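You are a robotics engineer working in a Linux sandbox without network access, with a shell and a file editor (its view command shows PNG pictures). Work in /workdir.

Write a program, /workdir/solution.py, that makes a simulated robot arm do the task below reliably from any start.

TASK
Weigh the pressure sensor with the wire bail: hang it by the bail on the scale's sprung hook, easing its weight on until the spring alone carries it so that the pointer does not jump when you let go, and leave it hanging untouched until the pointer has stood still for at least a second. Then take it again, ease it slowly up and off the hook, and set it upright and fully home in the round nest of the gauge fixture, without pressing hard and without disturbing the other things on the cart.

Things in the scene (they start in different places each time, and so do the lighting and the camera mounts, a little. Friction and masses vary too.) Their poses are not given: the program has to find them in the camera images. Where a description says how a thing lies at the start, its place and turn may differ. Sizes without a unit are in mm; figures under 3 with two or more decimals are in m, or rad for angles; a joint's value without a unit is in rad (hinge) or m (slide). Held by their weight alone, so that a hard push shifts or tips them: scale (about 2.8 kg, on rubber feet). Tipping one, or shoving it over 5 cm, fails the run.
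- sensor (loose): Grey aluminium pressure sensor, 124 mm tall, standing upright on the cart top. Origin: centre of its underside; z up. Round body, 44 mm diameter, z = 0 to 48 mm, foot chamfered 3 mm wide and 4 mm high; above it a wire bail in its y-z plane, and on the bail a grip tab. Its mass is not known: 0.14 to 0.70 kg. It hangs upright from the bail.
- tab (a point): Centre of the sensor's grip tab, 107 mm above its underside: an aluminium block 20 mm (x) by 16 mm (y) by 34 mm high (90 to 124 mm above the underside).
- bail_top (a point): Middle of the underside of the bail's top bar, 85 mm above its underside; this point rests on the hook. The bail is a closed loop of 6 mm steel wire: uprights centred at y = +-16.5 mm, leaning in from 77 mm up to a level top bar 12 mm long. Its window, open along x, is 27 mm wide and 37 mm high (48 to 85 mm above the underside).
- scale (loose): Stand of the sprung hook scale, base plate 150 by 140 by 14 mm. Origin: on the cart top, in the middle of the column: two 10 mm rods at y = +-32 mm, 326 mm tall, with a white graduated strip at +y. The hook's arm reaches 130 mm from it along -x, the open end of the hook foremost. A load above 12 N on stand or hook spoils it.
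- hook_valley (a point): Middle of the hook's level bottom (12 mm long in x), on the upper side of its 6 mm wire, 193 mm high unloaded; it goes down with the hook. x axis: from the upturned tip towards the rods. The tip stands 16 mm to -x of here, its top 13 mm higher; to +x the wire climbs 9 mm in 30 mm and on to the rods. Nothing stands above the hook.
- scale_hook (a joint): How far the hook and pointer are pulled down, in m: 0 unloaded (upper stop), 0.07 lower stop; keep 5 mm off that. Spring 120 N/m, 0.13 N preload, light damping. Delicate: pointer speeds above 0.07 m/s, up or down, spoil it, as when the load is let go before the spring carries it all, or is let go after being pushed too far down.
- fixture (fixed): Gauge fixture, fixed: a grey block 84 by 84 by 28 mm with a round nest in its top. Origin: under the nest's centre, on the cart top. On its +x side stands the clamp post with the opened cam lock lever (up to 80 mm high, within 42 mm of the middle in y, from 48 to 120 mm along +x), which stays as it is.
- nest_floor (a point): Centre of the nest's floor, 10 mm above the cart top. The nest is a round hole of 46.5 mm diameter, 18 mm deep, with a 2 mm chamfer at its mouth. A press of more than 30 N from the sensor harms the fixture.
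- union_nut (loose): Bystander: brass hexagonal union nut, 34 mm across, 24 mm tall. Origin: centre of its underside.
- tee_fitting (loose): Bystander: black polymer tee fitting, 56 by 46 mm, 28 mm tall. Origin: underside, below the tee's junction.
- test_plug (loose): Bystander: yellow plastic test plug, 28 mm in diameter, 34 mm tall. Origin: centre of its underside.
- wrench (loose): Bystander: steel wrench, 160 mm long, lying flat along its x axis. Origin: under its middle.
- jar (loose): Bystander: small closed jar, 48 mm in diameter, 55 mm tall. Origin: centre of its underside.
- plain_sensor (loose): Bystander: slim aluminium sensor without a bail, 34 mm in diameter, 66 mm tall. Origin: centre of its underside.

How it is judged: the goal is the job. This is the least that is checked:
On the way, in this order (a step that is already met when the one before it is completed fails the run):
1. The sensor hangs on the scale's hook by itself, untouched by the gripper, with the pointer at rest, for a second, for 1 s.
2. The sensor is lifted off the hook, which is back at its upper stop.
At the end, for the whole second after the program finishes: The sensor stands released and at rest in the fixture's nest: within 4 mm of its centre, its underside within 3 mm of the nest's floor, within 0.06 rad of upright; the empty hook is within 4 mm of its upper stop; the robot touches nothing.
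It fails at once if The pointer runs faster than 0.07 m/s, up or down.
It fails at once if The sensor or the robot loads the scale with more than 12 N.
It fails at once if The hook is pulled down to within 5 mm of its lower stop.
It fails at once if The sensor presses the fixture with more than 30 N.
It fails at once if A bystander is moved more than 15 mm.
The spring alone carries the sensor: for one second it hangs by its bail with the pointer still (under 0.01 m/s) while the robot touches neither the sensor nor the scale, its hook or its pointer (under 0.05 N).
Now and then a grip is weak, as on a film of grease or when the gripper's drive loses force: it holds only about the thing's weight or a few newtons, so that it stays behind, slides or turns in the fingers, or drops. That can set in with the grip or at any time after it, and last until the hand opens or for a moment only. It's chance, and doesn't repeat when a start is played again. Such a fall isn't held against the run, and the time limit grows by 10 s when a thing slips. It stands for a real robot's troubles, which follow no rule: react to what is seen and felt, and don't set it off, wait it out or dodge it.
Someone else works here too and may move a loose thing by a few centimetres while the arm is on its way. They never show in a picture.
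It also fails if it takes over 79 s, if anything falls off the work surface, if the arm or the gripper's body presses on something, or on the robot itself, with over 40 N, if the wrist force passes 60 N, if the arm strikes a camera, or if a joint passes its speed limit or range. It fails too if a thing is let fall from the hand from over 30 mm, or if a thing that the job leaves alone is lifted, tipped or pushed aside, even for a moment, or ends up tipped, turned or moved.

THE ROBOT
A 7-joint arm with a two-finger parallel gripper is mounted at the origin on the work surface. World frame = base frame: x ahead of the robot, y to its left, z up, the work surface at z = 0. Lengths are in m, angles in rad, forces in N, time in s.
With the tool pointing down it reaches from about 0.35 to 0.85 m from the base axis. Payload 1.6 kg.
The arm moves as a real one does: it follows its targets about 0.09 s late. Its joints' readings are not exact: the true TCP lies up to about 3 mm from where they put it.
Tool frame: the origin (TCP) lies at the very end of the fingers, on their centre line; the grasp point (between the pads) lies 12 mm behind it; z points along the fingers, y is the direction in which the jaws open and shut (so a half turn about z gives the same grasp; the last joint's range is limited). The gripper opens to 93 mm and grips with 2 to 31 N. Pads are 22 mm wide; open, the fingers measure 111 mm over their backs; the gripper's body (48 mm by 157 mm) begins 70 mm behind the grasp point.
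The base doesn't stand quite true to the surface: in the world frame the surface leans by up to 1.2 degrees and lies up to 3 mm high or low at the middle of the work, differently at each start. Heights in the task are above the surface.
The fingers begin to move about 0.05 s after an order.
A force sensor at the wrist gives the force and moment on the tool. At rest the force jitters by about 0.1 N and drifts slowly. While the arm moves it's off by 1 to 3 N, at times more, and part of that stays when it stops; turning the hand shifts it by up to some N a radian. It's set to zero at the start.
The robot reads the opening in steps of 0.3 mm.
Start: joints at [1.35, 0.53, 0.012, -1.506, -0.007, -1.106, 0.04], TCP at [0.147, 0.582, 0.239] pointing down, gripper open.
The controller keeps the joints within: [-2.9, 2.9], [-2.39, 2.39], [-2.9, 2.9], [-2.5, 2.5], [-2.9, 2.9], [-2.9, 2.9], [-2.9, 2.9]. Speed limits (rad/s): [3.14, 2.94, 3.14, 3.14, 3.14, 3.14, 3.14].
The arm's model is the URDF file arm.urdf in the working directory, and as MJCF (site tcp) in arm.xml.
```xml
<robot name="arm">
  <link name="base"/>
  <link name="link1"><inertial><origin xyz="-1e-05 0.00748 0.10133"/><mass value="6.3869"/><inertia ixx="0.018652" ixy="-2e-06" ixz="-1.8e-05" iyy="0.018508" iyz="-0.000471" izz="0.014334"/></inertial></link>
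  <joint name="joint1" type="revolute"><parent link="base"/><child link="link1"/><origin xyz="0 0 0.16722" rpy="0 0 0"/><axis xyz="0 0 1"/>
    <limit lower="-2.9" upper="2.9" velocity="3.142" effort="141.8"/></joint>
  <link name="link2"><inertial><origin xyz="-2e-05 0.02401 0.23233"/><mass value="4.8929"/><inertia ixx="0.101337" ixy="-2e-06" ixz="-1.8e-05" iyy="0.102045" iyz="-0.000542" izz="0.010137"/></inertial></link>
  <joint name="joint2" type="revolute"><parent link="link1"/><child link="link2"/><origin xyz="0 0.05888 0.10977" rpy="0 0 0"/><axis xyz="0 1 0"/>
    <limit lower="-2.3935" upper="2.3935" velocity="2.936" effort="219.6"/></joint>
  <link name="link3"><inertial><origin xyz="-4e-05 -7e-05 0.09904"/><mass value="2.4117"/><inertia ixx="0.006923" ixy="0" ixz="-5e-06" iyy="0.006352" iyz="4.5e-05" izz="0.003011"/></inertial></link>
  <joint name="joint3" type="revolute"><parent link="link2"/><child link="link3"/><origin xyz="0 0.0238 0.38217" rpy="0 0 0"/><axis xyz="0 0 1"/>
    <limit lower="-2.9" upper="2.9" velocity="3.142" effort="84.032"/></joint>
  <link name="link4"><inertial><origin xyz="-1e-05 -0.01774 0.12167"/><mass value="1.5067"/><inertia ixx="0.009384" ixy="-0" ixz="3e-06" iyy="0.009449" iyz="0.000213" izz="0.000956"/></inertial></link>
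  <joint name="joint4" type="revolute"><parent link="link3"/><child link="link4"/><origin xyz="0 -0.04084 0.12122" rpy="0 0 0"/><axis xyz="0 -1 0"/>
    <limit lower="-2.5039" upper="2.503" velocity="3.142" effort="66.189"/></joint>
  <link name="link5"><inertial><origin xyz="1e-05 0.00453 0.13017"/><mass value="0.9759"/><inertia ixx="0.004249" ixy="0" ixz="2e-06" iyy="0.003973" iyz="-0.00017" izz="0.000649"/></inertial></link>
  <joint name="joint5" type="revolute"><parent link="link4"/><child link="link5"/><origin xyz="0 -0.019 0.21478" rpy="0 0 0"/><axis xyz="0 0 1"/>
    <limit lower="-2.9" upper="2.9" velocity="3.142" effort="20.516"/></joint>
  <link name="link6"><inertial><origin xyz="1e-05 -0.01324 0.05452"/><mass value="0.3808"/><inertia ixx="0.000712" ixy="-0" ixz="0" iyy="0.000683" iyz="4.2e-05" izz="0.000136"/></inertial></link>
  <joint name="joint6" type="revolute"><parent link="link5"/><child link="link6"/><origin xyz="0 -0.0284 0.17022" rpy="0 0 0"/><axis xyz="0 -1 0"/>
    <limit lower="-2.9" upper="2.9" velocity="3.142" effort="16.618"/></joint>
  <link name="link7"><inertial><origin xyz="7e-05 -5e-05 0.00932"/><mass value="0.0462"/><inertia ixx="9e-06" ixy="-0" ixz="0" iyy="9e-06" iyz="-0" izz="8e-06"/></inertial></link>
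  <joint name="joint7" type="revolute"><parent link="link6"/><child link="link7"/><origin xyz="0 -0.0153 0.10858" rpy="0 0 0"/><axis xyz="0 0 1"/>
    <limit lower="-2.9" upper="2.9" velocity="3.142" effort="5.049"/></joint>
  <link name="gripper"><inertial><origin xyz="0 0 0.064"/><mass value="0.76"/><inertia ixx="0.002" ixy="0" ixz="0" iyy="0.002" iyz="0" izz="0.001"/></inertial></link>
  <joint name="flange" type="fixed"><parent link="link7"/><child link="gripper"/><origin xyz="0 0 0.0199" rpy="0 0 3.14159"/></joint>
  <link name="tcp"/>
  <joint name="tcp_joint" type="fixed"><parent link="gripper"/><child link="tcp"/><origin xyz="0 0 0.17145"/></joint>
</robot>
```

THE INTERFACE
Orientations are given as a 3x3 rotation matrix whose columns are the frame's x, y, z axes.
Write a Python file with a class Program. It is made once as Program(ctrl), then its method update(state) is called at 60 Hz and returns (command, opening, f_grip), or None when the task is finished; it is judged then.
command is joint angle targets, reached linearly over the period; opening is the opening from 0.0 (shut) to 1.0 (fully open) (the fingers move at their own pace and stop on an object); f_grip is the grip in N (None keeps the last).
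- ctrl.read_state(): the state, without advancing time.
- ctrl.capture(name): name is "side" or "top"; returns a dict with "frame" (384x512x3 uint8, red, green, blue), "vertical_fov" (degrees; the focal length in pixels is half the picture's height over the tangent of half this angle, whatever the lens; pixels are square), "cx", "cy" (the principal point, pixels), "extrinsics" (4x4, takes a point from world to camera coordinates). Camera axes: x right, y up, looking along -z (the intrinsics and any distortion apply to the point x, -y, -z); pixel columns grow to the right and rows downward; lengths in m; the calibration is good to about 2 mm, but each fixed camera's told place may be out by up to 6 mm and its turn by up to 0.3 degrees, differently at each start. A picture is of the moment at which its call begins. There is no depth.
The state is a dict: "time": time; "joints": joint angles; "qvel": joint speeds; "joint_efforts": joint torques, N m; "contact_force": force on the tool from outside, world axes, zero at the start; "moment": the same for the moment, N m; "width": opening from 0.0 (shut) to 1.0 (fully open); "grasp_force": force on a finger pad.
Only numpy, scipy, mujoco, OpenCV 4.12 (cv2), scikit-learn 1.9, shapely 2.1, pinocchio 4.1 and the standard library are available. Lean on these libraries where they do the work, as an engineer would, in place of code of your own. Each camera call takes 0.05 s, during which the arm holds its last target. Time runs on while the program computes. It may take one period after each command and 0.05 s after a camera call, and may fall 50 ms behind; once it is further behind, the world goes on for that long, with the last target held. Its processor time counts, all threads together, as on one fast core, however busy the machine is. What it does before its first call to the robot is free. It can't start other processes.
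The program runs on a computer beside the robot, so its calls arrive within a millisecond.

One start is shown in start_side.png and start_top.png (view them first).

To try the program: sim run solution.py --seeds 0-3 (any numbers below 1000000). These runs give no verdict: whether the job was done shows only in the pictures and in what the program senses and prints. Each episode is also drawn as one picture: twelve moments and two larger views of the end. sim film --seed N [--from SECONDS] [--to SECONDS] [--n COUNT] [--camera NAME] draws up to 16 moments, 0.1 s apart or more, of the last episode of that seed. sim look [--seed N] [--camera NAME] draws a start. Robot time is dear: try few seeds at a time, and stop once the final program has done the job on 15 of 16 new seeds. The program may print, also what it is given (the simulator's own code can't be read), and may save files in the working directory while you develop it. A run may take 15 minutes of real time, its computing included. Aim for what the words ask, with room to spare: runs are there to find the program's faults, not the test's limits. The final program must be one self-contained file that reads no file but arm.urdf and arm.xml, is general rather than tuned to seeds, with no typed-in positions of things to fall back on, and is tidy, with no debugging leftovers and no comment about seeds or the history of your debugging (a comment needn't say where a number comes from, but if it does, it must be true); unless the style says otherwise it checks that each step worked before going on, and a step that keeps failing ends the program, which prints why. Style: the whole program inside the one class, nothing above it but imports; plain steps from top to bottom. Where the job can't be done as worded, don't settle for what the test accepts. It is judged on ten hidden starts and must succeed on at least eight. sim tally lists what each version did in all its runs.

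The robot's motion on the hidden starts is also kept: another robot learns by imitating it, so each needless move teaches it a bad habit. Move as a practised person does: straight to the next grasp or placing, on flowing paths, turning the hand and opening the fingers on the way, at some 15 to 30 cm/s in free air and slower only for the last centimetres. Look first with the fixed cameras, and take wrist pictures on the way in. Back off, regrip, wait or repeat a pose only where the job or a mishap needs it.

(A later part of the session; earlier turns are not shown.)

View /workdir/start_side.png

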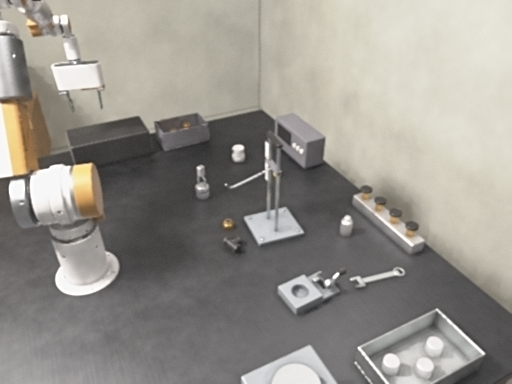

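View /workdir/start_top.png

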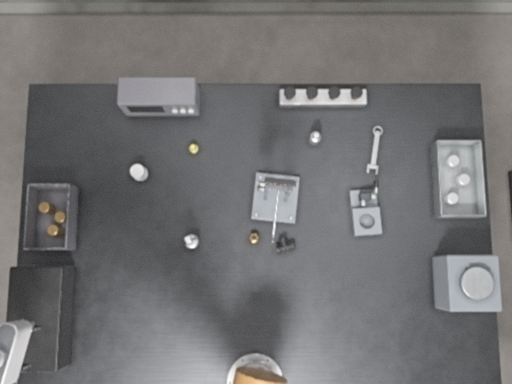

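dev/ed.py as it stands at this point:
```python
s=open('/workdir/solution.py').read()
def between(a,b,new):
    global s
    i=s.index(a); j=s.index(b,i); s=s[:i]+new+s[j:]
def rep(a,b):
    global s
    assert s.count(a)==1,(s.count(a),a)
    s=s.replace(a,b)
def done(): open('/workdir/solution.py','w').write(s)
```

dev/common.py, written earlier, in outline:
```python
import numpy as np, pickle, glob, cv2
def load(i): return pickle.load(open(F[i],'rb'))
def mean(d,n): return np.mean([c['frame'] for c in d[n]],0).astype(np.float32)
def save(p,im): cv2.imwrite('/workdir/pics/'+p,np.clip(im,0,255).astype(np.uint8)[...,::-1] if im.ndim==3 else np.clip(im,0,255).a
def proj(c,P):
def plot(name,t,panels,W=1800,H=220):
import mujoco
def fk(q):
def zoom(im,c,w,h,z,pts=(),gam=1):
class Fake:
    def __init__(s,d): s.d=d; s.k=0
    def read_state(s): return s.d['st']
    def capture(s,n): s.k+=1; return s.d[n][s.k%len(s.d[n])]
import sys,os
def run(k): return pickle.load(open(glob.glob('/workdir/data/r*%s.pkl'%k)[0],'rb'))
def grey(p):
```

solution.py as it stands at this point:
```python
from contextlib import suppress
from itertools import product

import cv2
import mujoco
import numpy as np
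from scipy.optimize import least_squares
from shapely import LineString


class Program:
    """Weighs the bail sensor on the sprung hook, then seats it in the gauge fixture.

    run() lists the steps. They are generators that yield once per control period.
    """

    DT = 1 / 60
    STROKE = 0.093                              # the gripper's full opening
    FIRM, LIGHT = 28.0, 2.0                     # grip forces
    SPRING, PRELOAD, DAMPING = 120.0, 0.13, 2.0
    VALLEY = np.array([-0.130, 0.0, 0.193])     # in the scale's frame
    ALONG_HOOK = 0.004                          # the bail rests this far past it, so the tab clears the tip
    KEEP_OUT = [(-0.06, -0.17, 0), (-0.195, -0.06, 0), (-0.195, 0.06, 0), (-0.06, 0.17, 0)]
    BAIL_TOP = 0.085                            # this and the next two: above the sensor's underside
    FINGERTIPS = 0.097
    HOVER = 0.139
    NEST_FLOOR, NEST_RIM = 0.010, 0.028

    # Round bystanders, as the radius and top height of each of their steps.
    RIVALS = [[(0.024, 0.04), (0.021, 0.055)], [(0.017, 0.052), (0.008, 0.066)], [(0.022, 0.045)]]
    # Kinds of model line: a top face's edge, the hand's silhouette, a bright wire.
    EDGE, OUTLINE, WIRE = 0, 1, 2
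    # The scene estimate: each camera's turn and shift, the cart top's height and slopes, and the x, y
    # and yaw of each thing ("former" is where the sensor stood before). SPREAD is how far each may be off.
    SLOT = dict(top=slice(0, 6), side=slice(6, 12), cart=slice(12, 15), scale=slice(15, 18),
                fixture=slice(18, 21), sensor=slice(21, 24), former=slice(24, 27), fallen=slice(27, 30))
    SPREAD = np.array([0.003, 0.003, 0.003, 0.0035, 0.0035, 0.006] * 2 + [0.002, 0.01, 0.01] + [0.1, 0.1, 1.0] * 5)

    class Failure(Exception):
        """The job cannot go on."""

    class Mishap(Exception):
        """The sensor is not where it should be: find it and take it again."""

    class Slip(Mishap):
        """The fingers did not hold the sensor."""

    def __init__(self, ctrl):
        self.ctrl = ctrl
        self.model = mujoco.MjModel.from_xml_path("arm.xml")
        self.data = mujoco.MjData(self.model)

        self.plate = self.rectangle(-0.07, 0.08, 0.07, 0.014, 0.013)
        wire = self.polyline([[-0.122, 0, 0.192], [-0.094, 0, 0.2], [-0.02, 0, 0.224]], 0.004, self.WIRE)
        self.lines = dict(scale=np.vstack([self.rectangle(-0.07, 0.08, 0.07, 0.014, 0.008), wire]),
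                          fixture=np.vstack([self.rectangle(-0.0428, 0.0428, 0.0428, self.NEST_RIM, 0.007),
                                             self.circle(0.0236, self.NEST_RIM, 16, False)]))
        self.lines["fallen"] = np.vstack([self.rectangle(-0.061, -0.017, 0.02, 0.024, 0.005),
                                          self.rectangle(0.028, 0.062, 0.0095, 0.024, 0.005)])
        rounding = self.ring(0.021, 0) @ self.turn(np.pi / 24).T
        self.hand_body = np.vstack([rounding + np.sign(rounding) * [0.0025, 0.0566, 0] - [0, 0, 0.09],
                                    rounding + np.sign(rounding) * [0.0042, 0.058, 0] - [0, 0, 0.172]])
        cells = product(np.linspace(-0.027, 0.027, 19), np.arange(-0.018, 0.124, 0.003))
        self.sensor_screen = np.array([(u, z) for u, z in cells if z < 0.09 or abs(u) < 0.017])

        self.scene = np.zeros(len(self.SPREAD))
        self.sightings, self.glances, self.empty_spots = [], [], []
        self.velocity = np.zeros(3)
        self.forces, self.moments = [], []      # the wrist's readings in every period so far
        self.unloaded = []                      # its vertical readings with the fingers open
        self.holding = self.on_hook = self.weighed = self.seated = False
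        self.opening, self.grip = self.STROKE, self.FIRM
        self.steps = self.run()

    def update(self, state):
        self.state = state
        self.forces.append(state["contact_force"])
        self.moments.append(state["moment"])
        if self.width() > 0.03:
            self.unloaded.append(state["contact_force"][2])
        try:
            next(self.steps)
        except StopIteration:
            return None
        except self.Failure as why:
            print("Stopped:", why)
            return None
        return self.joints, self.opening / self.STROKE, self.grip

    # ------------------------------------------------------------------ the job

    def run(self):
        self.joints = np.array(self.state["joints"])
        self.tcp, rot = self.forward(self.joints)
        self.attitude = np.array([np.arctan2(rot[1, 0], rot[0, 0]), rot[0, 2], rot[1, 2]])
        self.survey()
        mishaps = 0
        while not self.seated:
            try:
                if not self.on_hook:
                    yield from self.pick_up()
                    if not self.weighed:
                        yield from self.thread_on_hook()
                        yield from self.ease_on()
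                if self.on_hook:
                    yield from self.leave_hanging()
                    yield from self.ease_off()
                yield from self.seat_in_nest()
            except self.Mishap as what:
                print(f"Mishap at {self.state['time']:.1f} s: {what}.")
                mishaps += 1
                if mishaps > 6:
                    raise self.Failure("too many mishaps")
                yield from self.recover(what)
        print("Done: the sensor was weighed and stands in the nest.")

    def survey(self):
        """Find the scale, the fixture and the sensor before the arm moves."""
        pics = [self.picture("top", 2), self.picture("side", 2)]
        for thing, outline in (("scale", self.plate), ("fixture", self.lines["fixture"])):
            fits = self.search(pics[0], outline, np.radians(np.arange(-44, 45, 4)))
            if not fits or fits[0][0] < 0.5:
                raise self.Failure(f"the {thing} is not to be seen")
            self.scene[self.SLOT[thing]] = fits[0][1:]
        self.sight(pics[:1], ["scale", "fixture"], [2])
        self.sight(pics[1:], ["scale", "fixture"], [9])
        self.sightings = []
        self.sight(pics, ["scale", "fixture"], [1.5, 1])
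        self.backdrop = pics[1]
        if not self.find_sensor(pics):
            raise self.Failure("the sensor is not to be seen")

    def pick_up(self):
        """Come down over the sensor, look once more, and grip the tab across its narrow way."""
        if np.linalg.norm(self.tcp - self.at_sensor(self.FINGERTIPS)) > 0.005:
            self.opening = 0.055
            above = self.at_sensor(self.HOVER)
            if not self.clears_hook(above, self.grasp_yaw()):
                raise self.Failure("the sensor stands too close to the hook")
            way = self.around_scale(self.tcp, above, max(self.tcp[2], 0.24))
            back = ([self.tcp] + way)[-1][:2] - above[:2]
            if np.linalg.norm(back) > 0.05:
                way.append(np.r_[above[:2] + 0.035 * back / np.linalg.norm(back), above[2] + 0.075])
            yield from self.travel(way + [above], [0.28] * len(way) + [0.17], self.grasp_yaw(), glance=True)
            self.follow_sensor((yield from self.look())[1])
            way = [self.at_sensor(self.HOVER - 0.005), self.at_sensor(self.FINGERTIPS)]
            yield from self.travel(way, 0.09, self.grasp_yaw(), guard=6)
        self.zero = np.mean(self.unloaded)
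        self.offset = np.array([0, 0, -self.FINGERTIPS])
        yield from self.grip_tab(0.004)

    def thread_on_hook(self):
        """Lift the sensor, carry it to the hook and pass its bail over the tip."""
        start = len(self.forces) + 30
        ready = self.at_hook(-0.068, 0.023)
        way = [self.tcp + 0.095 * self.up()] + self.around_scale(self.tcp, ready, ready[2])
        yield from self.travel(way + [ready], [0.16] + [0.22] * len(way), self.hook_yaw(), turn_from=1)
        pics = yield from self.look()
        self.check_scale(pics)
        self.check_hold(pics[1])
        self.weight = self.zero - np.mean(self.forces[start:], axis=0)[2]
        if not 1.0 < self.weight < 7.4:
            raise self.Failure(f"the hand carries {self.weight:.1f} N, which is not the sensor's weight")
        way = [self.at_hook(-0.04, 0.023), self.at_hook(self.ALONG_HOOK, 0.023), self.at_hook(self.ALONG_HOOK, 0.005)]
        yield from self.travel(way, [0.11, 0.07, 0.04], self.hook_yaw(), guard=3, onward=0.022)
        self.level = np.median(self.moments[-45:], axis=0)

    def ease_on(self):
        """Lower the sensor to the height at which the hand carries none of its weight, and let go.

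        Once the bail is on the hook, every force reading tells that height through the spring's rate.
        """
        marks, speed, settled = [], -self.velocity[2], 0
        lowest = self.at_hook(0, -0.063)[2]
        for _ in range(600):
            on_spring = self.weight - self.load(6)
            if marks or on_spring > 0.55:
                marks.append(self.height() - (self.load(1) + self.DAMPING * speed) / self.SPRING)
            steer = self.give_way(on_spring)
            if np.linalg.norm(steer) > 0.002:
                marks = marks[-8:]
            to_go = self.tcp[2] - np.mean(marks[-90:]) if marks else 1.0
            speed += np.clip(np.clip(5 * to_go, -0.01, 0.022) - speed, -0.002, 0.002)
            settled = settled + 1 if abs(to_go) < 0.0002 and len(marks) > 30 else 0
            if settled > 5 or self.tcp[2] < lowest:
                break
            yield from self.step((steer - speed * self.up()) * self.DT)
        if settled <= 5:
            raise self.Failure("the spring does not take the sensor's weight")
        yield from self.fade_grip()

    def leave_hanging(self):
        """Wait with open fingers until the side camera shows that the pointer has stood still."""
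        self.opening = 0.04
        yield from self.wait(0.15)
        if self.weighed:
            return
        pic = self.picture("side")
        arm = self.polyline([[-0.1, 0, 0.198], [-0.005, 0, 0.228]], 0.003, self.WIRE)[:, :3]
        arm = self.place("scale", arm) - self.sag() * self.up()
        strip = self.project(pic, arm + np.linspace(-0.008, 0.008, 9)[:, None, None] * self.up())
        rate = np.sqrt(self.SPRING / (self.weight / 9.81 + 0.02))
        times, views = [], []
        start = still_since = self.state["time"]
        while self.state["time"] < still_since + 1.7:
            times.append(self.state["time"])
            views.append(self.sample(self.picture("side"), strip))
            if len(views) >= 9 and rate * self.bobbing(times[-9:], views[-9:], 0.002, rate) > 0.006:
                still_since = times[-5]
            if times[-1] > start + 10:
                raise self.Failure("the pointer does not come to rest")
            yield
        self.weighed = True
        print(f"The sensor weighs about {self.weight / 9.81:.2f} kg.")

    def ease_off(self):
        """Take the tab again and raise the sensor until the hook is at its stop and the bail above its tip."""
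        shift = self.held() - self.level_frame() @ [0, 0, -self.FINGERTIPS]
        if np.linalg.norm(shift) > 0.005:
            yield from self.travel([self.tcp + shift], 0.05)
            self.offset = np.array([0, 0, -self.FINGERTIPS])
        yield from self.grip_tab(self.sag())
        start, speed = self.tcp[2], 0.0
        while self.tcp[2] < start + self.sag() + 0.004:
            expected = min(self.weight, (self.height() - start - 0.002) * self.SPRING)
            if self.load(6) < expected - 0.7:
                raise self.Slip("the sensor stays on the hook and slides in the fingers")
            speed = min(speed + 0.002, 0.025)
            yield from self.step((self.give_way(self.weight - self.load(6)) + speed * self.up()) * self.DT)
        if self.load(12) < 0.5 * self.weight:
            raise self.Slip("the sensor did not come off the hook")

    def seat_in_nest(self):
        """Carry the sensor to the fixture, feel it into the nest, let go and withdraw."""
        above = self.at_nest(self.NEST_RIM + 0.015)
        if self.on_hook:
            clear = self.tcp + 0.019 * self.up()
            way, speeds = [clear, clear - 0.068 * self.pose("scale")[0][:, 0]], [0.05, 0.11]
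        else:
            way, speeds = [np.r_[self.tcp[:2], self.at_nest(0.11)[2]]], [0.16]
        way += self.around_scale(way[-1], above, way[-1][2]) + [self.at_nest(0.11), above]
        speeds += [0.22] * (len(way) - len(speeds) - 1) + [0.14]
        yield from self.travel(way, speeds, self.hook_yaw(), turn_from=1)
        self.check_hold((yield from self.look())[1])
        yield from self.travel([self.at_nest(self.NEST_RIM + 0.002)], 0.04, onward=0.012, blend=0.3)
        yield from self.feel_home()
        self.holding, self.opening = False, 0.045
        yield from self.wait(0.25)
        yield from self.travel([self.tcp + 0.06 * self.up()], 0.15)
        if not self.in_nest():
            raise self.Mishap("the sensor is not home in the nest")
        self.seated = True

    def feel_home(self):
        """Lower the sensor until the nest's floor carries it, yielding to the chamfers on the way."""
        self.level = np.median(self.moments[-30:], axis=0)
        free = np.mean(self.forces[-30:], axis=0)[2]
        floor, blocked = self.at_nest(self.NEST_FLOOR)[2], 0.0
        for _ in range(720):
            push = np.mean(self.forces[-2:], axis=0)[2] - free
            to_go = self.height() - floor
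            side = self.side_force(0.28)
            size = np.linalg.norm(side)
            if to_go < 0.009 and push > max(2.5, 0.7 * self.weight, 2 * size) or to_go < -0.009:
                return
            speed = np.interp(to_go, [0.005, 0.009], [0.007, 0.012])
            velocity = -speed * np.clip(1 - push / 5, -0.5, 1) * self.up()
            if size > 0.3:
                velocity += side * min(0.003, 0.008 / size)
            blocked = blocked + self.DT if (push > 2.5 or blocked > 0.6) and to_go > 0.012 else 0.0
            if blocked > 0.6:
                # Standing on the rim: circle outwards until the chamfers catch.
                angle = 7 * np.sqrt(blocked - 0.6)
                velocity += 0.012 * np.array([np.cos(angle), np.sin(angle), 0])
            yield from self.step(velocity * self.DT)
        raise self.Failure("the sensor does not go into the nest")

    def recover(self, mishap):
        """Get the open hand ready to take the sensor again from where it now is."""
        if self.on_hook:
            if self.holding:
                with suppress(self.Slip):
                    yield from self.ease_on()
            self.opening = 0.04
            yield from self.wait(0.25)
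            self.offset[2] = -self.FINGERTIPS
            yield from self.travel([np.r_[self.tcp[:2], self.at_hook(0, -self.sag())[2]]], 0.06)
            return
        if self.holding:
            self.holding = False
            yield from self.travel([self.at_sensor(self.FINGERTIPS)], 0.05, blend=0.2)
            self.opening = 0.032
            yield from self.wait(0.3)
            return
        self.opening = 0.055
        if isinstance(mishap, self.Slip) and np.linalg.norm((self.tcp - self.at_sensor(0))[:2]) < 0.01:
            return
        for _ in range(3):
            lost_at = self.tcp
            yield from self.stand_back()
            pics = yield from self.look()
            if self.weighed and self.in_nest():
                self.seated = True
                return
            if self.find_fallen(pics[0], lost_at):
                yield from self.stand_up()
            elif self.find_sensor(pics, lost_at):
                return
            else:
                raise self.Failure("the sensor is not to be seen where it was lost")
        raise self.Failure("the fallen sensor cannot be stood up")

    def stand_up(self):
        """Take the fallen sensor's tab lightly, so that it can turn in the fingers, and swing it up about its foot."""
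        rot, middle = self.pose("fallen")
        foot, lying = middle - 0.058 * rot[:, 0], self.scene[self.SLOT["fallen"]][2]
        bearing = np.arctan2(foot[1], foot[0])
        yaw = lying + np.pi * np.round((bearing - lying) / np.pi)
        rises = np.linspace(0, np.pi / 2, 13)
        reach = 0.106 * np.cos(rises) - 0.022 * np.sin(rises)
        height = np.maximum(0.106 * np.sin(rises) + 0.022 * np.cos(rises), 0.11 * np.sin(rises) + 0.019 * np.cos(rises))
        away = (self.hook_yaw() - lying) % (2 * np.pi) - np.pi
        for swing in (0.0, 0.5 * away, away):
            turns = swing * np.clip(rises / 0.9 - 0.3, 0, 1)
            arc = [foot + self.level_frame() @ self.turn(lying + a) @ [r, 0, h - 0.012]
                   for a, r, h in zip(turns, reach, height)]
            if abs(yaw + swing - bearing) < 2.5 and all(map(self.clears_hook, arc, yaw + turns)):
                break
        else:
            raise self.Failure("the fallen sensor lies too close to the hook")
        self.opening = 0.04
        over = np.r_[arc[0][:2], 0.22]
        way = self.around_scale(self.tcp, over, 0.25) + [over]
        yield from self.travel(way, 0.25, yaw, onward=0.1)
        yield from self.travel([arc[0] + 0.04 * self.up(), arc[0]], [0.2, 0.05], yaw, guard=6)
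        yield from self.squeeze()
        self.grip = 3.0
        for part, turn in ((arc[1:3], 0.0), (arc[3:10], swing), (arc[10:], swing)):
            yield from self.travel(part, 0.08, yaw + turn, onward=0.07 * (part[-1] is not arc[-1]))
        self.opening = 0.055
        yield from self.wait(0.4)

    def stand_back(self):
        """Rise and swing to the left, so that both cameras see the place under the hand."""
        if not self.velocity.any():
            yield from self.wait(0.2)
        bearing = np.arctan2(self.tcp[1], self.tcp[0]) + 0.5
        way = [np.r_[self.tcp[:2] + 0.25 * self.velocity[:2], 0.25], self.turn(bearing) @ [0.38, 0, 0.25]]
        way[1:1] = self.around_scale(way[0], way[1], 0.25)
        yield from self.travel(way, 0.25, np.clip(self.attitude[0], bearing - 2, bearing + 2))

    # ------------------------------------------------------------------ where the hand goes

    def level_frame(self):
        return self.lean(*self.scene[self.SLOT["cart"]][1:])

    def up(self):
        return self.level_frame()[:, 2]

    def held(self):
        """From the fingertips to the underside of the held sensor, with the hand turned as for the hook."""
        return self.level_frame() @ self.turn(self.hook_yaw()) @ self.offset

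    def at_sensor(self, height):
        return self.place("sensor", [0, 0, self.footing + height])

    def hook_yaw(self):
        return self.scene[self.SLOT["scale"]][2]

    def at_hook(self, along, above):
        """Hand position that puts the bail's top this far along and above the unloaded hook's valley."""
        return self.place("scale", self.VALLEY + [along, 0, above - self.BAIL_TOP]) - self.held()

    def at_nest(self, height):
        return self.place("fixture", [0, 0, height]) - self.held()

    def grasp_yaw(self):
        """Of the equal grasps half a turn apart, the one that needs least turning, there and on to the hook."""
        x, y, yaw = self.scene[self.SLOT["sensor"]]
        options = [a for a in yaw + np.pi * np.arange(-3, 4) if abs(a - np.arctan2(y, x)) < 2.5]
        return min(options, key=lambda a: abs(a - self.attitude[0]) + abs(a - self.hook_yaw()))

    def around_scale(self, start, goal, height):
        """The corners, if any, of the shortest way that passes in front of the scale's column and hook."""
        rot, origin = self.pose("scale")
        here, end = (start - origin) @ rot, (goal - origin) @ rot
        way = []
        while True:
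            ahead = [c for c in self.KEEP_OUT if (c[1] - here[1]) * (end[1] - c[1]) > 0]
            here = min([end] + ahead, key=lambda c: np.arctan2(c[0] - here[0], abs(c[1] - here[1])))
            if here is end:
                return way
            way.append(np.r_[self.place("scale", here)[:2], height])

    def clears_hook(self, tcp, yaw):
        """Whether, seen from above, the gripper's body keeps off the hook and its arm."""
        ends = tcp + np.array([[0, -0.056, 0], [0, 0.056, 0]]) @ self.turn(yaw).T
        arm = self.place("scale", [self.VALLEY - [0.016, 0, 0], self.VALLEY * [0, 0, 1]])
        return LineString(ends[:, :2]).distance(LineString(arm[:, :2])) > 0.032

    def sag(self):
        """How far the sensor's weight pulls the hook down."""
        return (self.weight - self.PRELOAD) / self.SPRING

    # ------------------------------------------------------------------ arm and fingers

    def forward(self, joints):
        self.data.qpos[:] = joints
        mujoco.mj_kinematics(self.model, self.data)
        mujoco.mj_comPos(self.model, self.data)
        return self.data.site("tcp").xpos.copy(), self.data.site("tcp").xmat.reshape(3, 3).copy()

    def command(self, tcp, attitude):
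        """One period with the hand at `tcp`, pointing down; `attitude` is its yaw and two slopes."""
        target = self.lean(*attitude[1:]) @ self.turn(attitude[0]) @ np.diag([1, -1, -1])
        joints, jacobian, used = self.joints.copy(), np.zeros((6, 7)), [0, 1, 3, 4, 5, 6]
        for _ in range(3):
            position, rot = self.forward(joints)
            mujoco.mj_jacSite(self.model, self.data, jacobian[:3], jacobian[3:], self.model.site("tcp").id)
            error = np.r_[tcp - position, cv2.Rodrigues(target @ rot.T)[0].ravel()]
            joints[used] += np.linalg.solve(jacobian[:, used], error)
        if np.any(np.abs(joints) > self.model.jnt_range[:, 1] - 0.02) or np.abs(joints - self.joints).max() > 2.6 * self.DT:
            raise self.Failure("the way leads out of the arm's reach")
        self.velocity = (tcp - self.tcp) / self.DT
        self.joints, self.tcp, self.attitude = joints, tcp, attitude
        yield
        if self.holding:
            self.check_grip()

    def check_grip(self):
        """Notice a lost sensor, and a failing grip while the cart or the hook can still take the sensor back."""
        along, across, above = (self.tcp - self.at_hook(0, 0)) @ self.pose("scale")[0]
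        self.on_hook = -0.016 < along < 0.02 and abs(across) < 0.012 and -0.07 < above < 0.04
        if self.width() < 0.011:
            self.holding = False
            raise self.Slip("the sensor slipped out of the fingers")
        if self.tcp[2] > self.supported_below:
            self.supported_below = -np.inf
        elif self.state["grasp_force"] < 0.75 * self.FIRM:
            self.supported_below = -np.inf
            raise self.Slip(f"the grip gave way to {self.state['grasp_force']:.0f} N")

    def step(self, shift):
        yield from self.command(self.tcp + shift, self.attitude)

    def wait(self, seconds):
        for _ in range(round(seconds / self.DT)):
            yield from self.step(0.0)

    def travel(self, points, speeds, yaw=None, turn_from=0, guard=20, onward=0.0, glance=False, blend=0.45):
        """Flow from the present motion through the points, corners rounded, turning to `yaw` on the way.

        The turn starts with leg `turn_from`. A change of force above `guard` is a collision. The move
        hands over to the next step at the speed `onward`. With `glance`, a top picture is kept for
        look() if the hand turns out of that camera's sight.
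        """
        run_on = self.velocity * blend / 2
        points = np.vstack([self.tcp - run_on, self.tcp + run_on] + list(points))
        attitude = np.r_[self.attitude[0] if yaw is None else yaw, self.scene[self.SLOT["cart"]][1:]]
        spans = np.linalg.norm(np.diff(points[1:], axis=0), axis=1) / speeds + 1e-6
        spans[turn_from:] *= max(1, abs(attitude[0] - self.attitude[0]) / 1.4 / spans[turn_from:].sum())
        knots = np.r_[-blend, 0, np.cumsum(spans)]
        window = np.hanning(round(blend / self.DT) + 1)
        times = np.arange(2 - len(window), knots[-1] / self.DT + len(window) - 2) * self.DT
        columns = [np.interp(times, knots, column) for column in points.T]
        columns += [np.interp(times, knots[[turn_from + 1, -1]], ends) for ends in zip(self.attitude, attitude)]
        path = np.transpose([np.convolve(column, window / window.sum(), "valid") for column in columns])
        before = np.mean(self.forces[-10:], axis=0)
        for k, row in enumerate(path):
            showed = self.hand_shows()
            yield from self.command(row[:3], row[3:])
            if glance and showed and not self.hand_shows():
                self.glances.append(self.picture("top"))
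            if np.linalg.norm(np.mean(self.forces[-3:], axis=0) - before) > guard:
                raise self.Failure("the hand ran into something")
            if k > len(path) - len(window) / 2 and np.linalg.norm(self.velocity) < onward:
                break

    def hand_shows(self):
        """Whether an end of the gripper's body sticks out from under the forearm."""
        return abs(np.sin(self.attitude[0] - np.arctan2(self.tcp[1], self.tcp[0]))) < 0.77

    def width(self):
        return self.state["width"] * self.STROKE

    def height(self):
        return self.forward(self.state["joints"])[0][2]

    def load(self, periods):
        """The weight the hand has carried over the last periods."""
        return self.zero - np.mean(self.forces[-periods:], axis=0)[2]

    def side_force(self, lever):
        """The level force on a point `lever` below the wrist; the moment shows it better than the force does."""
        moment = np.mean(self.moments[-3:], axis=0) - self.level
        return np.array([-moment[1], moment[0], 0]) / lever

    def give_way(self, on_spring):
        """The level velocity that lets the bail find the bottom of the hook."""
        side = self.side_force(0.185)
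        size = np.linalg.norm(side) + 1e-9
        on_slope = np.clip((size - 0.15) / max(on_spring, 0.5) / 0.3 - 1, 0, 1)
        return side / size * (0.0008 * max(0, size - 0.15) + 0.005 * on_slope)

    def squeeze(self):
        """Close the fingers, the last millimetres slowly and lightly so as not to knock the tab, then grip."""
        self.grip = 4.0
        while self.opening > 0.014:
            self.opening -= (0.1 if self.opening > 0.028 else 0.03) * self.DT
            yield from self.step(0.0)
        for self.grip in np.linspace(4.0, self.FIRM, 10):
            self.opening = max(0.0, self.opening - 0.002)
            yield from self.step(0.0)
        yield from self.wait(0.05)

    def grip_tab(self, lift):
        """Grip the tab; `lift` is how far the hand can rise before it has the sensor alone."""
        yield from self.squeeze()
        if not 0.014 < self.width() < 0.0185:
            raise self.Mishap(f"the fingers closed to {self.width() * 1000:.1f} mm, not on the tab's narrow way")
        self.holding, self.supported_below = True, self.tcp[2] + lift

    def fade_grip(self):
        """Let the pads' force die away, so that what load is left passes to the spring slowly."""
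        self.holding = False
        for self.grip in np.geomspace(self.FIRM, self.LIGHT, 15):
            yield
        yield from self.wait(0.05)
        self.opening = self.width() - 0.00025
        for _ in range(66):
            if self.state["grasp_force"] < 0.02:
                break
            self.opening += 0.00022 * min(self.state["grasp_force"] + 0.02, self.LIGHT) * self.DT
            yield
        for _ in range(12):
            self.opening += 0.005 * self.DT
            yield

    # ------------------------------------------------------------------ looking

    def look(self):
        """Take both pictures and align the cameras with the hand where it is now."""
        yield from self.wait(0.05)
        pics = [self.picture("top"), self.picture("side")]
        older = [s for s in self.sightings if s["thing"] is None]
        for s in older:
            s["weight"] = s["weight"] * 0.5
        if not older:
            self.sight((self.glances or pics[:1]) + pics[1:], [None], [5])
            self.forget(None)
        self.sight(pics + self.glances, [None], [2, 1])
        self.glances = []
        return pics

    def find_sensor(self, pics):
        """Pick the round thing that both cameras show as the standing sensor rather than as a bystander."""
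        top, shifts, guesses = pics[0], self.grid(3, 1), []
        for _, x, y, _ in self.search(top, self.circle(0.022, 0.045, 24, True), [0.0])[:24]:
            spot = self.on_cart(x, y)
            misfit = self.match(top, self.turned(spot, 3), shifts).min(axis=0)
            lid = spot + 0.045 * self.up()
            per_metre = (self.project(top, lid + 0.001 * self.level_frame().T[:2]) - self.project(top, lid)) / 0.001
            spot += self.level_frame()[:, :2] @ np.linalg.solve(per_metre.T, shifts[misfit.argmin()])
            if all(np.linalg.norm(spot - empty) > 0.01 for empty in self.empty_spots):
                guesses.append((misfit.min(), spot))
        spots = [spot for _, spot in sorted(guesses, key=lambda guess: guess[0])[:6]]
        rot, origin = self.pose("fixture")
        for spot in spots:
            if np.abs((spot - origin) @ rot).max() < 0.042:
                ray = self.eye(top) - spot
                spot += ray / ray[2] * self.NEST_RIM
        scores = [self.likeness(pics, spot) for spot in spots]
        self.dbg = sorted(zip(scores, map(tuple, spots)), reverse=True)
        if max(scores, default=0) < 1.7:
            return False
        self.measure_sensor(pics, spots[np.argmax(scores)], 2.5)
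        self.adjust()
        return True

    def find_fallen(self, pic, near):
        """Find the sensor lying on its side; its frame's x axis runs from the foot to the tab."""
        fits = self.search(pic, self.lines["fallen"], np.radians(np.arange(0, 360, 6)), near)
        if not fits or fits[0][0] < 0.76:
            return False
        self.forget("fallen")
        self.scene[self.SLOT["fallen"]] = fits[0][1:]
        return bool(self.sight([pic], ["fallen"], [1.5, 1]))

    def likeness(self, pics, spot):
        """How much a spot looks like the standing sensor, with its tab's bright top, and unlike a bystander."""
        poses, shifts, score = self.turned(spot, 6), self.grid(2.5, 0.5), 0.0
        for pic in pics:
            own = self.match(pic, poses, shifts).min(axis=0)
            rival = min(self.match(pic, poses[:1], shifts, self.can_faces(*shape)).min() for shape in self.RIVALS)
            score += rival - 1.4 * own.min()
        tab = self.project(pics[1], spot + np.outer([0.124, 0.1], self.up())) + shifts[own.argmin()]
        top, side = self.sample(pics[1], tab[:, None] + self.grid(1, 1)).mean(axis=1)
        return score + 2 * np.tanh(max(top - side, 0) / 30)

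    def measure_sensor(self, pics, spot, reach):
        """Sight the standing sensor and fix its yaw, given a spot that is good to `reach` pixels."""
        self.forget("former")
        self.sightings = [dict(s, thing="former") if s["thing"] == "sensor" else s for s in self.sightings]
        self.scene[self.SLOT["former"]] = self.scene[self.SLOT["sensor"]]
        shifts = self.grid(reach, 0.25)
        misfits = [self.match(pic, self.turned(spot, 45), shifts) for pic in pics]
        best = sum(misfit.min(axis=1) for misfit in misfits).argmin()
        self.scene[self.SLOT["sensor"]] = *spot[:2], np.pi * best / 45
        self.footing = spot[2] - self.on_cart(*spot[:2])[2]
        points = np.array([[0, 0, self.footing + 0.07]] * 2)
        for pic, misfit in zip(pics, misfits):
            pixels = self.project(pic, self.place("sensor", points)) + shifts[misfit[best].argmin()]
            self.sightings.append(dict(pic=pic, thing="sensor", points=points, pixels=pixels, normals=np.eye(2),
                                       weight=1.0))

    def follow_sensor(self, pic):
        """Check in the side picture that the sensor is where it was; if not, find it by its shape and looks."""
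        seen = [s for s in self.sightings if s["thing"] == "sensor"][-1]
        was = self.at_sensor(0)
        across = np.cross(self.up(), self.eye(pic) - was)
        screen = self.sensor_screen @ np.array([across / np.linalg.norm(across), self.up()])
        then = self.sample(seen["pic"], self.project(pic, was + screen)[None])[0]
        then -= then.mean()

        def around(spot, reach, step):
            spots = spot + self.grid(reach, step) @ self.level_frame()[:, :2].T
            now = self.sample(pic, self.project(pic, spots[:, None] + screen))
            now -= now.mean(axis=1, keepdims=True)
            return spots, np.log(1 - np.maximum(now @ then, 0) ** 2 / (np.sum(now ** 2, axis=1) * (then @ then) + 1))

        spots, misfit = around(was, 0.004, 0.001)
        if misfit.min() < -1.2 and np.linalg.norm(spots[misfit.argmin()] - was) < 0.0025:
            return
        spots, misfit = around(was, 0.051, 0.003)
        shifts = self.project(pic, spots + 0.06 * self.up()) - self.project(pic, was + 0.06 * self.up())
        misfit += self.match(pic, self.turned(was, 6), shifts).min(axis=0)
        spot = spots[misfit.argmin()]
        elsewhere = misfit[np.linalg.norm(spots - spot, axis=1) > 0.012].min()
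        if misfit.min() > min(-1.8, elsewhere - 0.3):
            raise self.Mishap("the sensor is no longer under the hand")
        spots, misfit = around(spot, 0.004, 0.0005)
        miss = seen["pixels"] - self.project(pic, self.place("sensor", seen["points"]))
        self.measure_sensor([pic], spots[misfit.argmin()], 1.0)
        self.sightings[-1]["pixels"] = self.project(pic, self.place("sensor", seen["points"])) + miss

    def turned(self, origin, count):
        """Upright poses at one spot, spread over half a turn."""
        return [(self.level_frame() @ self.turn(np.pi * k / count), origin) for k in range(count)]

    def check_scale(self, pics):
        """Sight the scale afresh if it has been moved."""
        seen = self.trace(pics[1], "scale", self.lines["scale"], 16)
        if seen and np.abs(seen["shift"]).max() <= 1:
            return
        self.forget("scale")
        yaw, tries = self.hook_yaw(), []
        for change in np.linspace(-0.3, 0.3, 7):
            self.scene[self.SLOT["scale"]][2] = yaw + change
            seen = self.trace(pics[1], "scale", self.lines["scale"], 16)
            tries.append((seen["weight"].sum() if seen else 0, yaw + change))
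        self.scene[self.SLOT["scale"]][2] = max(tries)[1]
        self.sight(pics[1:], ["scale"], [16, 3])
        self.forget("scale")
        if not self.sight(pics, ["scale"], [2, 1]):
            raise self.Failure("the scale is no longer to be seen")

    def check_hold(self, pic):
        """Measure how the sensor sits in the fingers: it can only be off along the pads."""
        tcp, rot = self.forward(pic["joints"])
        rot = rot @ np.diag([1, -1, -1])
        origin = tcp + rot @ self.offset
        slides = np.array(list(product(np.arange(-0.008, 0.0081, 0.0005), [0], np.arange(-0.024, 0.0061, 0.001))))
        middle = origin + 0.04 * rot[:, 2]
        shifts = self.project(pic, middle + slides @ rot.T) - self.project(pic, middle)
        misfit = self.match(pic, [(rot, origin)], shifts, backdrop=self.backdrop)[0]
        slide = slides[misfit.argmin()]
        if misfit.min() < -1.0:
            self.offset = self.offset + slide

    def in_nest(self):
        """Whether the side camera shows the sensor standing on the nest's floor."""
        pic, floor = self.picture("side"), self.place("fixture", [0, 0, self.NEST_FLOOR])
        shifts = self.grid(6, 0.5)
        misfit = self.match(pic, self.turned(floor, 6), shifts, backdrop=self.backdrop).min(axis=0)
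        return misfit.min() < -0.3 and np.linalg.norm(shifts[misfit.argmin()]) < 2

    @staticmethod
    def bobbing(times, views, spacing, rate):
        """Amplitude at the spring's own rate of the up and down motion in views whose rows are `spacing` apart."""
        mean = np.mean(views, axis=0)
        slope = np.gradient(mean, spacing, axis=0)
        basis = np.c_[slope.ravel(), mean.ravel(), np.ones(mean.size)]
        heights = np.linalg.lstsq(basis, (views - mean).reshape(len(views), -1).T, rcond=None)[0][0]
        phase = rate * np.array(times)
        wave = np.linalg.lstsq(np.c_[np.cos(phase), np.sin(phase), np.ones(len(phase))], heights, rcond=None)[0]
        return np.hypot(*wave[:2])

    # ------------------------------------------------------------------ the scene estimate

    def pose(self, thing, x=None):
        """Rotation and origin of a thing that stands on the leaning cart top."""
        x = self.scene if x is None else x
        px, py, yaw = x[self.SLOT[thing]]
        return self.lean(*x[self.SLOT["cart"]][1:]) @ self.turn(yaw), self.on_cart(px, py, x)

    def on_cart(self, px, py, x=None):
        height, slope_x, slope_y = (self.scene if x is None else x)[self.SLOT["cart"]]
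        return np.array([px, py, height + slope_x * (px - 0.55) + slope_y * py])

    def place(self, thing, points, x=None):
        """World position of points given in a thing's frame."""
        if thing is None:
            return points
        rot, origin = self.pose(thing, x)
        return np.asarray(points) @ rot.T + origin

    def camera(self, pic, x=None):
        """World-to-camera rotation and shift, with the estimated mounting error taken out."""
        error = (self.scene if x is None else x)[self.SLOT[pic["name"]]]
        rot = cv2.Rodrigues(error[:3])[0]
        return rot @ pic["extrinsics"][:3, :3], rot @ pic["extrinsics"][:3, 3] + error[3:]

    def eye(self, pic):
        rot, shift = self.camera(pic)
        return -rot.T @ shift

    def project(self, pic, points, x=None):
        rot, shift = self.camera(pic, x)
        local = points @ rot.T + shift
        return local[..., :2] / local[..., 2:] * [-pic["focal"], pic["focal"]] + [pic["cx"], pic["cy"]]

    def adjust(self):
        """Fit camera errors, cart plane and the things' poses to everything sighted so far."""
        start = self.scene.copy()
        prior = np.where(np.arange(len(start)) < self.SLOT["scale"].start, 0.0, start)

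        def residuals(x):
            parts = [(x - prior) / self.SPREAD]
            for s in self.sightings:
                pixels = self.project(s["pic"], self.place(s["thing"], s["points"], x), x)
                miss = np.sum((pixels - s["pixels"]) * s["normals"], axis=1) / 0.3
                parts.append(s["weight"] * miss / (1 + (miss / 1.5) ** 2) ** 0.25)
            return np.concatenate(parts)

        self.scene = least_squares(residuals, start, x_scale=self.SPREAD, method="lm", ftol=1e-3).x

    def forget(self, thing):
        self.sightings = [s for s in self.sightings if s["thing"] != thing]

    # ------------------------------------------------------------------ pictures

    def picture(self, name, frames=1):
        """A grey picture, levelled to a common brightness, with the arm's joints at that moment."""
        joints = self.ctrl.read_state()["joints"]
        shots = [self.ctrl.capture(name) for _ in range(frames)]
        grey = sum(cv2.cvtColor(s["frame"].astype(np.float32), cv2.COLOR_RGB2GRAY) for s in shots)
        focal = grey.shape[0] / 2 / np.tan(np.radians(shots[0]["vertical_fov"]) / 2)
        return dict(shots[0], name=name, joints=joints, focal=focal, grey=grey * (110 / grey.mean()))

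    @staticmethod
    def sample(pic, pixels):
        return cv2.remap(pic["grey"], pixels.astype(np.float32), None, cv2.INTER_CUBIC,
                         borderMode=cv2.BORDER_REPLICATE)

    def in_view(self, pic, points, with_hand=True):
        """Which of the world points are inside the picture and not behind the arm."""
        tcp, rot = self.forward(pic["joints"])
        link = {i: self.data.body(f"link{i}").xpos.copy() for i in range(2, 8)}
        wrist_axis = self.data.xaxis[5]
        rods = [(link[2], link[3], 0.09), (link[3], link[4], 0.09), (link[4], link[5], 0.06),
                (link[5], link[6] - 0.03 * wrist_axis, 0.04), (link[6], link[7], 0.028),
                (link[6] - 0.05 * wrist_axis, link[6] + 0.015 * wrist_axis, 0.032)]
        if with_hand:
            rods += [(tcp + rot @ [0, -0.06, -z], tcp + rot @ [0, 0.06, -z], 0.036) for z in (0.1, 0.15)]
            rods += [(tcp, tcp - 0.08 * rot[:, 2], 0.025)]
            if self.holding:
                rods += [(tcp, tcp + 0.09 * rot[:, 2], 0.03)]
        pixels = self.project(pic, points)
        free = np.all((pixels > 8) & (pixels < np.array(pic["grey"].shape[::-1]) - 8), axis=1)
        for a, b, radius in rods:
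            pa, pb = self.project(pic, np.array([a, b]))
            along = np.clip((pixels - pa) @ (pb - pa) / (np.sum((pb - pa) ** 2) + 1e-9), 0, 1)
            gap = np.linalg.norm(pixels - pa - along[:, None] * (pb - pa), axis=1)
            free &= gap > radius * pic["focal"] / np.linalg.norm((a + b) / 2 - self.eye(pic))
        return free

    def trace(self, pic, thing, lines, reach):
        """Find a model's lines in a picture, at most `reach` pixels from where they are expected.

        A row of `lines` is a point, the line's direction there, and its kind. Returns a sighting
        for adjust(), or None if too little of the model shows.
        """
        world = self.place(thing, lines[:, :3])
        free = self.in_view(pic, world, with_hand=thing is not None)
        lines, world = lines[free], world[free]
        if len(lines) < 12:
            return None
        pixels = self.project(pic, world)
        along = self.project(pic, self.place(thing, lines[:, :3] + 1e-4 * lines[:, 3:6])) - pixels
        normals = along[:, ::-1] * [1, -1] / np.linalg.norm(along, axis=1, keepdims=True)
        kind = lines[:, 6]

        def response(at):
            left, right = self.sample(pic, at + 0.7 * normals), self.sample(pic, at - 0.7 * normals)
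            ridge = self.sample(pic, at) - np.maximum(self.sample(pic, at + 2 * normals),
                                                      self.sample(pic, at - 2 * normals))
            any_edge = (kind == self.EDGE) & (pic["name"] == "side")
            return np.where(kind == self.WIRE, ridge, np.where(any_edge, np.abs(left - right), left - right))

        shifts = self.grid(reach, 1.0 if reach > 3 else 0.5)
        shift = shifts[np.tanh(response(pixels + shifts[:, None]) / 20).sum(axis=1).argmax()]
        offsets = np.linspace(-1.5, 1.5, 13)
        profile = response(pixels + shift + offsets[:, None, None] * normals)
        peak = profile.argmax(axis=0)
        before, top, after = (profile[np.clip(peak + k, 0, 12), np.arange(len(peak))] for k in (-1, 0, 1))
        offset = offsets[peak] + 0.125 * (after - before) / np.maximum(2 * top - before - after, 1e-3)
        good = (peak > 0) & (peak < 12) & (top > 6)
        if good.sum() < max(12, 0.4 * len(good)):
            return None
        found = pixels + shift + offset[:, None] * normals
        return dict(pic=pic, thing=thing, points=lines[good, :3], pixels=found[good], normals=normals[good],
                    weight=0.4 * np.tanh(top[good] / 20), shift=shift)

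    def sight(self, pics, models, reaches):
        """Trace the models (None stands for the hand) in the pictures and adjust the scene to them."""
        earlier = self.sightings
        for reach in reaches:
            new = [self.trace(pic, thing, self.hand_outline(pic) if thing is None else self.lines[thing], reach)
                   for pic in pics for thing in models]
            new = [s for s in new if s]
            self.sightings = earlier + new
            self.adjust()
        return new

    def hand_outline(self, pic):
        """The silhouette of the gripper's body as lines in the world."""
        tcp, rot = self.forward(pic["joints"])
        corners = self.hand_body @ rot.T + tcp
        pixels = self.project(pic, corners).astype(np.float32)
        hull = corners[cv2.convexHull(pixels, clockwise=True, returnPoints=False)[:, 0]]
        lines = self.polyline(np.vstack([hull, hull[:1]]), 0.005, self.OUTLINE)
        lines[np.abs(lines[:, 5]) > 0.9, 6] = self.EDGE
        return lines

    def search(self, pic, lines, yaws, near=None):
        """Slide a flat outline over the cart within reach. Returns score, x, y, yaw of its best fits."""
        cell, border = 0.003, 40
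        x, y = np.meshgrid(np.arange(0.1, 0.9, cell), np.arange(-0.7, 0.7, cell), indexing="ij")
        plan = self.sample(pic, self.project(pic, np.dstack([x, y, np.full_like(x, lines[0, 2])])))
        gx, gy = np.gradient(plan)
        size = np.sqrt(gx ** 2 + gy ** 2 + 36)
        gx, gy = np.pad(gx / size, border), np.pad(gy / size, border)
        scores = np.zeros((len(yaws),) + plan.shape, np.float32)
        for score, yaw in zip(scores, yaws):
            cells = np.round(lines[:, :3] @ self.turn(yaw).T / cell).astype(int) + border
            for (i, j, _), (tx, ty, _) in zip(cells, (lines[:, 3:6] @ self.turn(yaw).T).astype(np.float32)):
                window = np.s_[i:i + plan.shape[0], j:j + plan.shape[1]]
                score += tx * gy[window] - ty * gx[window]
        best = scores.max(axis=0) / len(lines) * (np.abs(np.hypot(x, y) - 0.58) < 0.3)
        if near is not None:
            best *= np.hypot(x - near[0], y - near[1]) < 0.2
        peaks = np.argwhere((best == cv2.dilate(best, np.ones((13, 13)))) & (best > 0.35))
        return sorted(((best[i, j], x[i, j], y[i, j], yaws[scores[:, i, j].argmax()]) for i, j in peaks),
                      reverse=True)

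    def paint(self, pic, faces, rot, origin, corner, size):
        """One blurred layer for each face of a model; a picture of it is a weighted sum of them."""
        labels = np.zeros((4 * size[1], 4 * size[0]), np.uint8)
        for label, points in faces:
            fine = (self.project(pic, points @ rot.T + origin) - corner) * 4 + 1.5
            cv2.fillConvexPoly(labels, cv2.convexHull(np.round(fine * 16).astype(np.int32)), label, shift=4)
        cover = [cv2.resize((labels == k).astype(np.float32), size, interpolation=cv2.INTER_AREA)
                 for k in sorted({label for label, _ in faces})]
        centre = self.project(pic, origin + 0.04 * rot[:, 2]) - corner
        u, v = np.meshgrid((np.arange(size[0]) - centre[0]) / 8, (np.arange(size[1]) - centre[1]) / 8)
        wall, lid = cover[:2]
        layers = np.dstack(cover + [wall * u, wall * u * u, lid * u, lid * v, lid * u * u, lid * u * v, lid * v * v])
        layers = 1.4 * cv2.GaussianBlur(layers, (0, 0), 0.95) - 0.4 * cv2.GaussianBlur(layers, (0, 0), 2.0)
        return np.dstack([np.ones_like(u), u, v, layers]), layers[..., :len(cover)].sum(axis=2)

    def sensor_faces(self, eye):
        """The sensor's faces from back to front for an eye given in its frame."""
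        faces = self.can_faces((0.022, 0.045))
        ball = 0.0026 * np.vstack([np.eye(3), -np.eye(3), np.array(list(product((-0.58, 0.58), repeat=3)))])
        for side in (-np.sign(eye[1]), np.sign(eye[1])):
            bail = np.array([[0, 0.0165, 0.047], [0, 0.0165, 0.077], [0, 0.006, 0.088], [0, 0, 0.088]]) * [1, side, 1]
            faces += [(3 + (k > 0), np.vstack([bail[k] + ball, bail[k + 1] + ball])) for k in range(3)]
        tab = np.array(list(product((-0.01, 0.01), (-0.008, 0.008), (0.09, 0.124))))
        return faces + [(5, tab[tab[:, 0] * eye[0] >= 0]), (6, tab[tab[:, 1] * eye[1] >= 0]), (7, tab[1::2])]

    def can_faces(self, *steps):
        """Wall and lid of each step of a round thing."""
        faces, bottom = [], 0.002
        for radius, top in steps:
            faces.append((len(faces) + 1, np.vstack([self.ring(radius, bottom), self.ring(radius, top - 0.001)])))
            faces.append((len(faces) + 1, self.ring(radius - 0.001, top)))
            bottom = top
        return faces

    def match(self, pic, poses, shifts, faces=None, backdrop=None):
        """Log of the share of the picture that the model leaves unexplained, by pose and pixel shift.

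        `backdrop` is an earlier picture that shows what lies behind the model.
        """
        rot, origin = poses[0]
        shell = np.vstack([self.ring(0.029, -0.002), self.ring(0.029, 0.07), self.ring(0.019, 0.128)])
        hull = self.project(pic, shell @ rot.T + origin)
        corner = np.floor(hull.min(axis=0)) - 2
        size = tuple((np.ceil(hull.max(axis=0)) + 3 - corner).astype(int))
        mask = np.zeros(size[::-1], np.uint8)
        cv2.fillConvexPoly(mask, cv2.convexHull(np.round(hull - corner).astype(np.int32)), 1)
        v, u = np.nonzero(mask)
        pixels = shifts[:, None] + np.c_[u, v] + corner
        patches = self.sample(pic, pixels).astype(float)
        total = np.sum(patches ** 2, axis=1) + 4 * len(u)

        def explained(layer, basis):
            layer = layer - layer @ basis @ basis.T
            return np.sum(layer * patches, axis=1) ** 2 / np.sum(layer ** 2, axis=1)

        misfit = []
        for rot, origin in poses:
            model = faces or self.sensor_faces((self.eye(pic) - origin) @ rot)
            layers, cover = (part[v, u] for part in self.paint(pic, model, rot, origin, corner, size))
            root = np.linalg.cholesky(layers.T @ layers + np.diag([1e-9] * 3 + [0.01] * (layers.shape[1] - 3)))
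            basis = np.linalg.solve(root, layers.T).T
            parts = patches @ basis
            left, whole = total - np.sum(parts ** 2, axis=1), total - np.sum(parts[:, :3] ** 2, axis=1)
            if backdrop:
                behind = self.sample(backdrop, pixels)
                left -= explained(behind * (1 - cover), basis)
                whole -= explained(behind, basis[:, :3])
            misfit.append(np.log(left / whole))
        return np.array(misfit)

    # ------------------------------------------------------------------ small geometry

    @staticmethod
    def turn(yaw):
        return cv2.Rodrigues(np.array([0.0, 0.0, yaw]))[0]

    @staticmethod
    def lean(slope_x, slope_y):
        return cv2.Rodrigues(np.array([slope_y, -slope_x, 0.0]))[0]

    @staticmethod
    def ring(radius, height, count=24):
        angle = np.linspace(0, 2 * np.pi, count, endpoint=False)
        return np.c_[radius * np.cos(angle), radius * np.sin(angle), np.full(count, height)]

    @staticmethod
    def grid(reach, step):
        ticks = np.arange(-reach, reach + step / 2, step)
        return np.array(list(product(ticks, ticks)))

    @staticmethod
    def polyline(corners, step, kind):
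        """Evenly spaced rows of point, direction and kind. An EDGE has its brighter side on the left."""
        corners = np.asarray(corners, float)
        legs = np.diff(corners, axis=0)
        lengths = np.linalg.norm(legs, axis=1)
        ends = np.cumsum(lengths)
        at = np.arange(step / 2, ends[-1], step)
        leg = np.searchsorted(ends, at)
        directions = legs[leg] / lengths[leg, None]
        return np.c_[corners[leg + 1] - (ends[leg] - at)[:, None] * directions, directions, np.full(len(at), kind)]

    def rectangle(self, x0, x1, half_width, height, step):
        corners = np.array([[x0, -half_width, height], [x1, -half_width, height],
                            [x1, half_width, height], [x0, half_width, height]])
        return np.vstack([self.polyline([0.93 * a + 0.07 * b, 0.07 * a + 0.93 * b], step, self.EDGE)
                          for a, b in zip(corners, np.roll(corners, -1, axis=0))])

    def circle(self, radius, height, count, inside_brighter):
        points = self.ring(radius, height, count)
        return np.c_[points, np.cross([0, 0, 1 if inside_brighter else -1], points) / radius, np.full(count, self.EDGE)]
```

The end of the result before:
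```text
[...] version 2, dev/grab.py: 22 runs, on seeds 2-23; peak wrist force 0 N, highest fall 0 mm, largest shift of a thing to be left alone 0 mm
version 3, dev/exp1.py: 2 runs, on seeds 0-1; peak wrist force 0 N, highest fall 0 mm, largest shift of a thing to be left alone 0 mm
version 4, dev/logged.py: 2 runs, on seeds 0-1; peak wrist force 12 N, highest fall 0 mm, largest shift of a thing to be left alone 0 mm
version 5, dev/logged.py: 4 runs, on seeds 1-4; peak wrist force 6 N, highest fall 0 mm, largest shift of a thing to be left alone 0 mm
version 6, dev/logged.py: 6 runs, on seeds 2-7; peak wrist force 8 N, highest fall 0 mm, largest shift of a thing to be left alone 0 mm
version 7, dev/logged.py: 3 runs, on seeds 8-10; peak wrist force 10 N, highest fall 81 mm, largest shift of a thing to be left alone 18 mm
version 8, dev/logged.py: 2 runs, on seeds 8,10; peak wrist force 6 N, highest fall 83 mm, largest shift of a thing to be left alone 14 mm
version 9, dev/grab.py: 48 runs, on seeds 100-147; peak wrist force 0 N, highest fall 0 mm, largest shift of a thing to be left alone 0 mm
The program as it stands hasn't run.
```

```bash
cd /workdir/dev && echo None > inj && python - <<'E'
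from ed import *
rep("elif self.find_sensor(pics, lost_at):","elif self.find_sensor(pics):")
rep("        self.dbg = sorted(zip(scores, map(tuple, spots)), reverse=True)\n","")
done()
E
cat > t14.py <<'E'
from common import *
from solution import Program
from shapely import LineString, box
out=[]
for i in range(len(F)):
    P=Program(Fake(load(i))); P.survey(); out.append(P.scene.copy())
np.save('/workdir/data/scenes.npy',out)
E
python t14.py; cat > t15.py <<'E'
from common import *
from solution import Program
from shapely import LineString, box
S=np.load('/workdir/data/scenes.npy'); P=Program(None)
arm=LineString([(-.146,0),(0,0)]); col=box(-.012,-.042,.012,.06)
for i,s in enumerate(S):
    P.scene=s; R,o=P.pose('scale'); p=((P.pose('sensor')[1]-o)@R)[:2]; f=((P.pose('fixture')[1]-o)@R)[:2]; a=s[23]-s[17]
    def g(p,a):
        d=.056*np.array([-np.sin(a),np.cos(a)]); L=LineString([p-d,p+d]); return np.array([L.distance(arm),L.distance(col)])
    if min(g(p,a).min(),g(p,a+np.pi/2).min(),g(f,0).min())<.07: print(i,p,round(np.degrees(a)%180),g(p,a),g(p,a+np.pi/2),'fix',f,g(f,0))
E
python t15.py
```

View /workdir/start_side.png

```text
17 [-0.185  0.029] 167 [0.045 0.162] [0.017 0.119] fix [-0.234 -0.391] [0.347 0.368]
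23 [0.073 0.323] 178 [0.276 0.215] [0.325 0.265] fix [-0.125 -0.121] [0.065 0.115]
41 [-0.143 -0.088] 66 [0.079 0.105] [0.037 0.109] fix [-0.254  0.297] [0.264 0.302]
52 [-0.143  0.072] 58 [0.043 0.084] [0.036 0.118] fix [-0.022 -0.341] [0.285 0.243]
59 [-0.03   0.124] 6 [0.068 0.015] [0.118 0.065] fix [-0.323 -0.243] [0.258 0.343]
69 [-0.229 -0.179] 165 [0.143 0.219] [0.194 0.222] fix [-0.005  0.181] [0.125 0.065]
```

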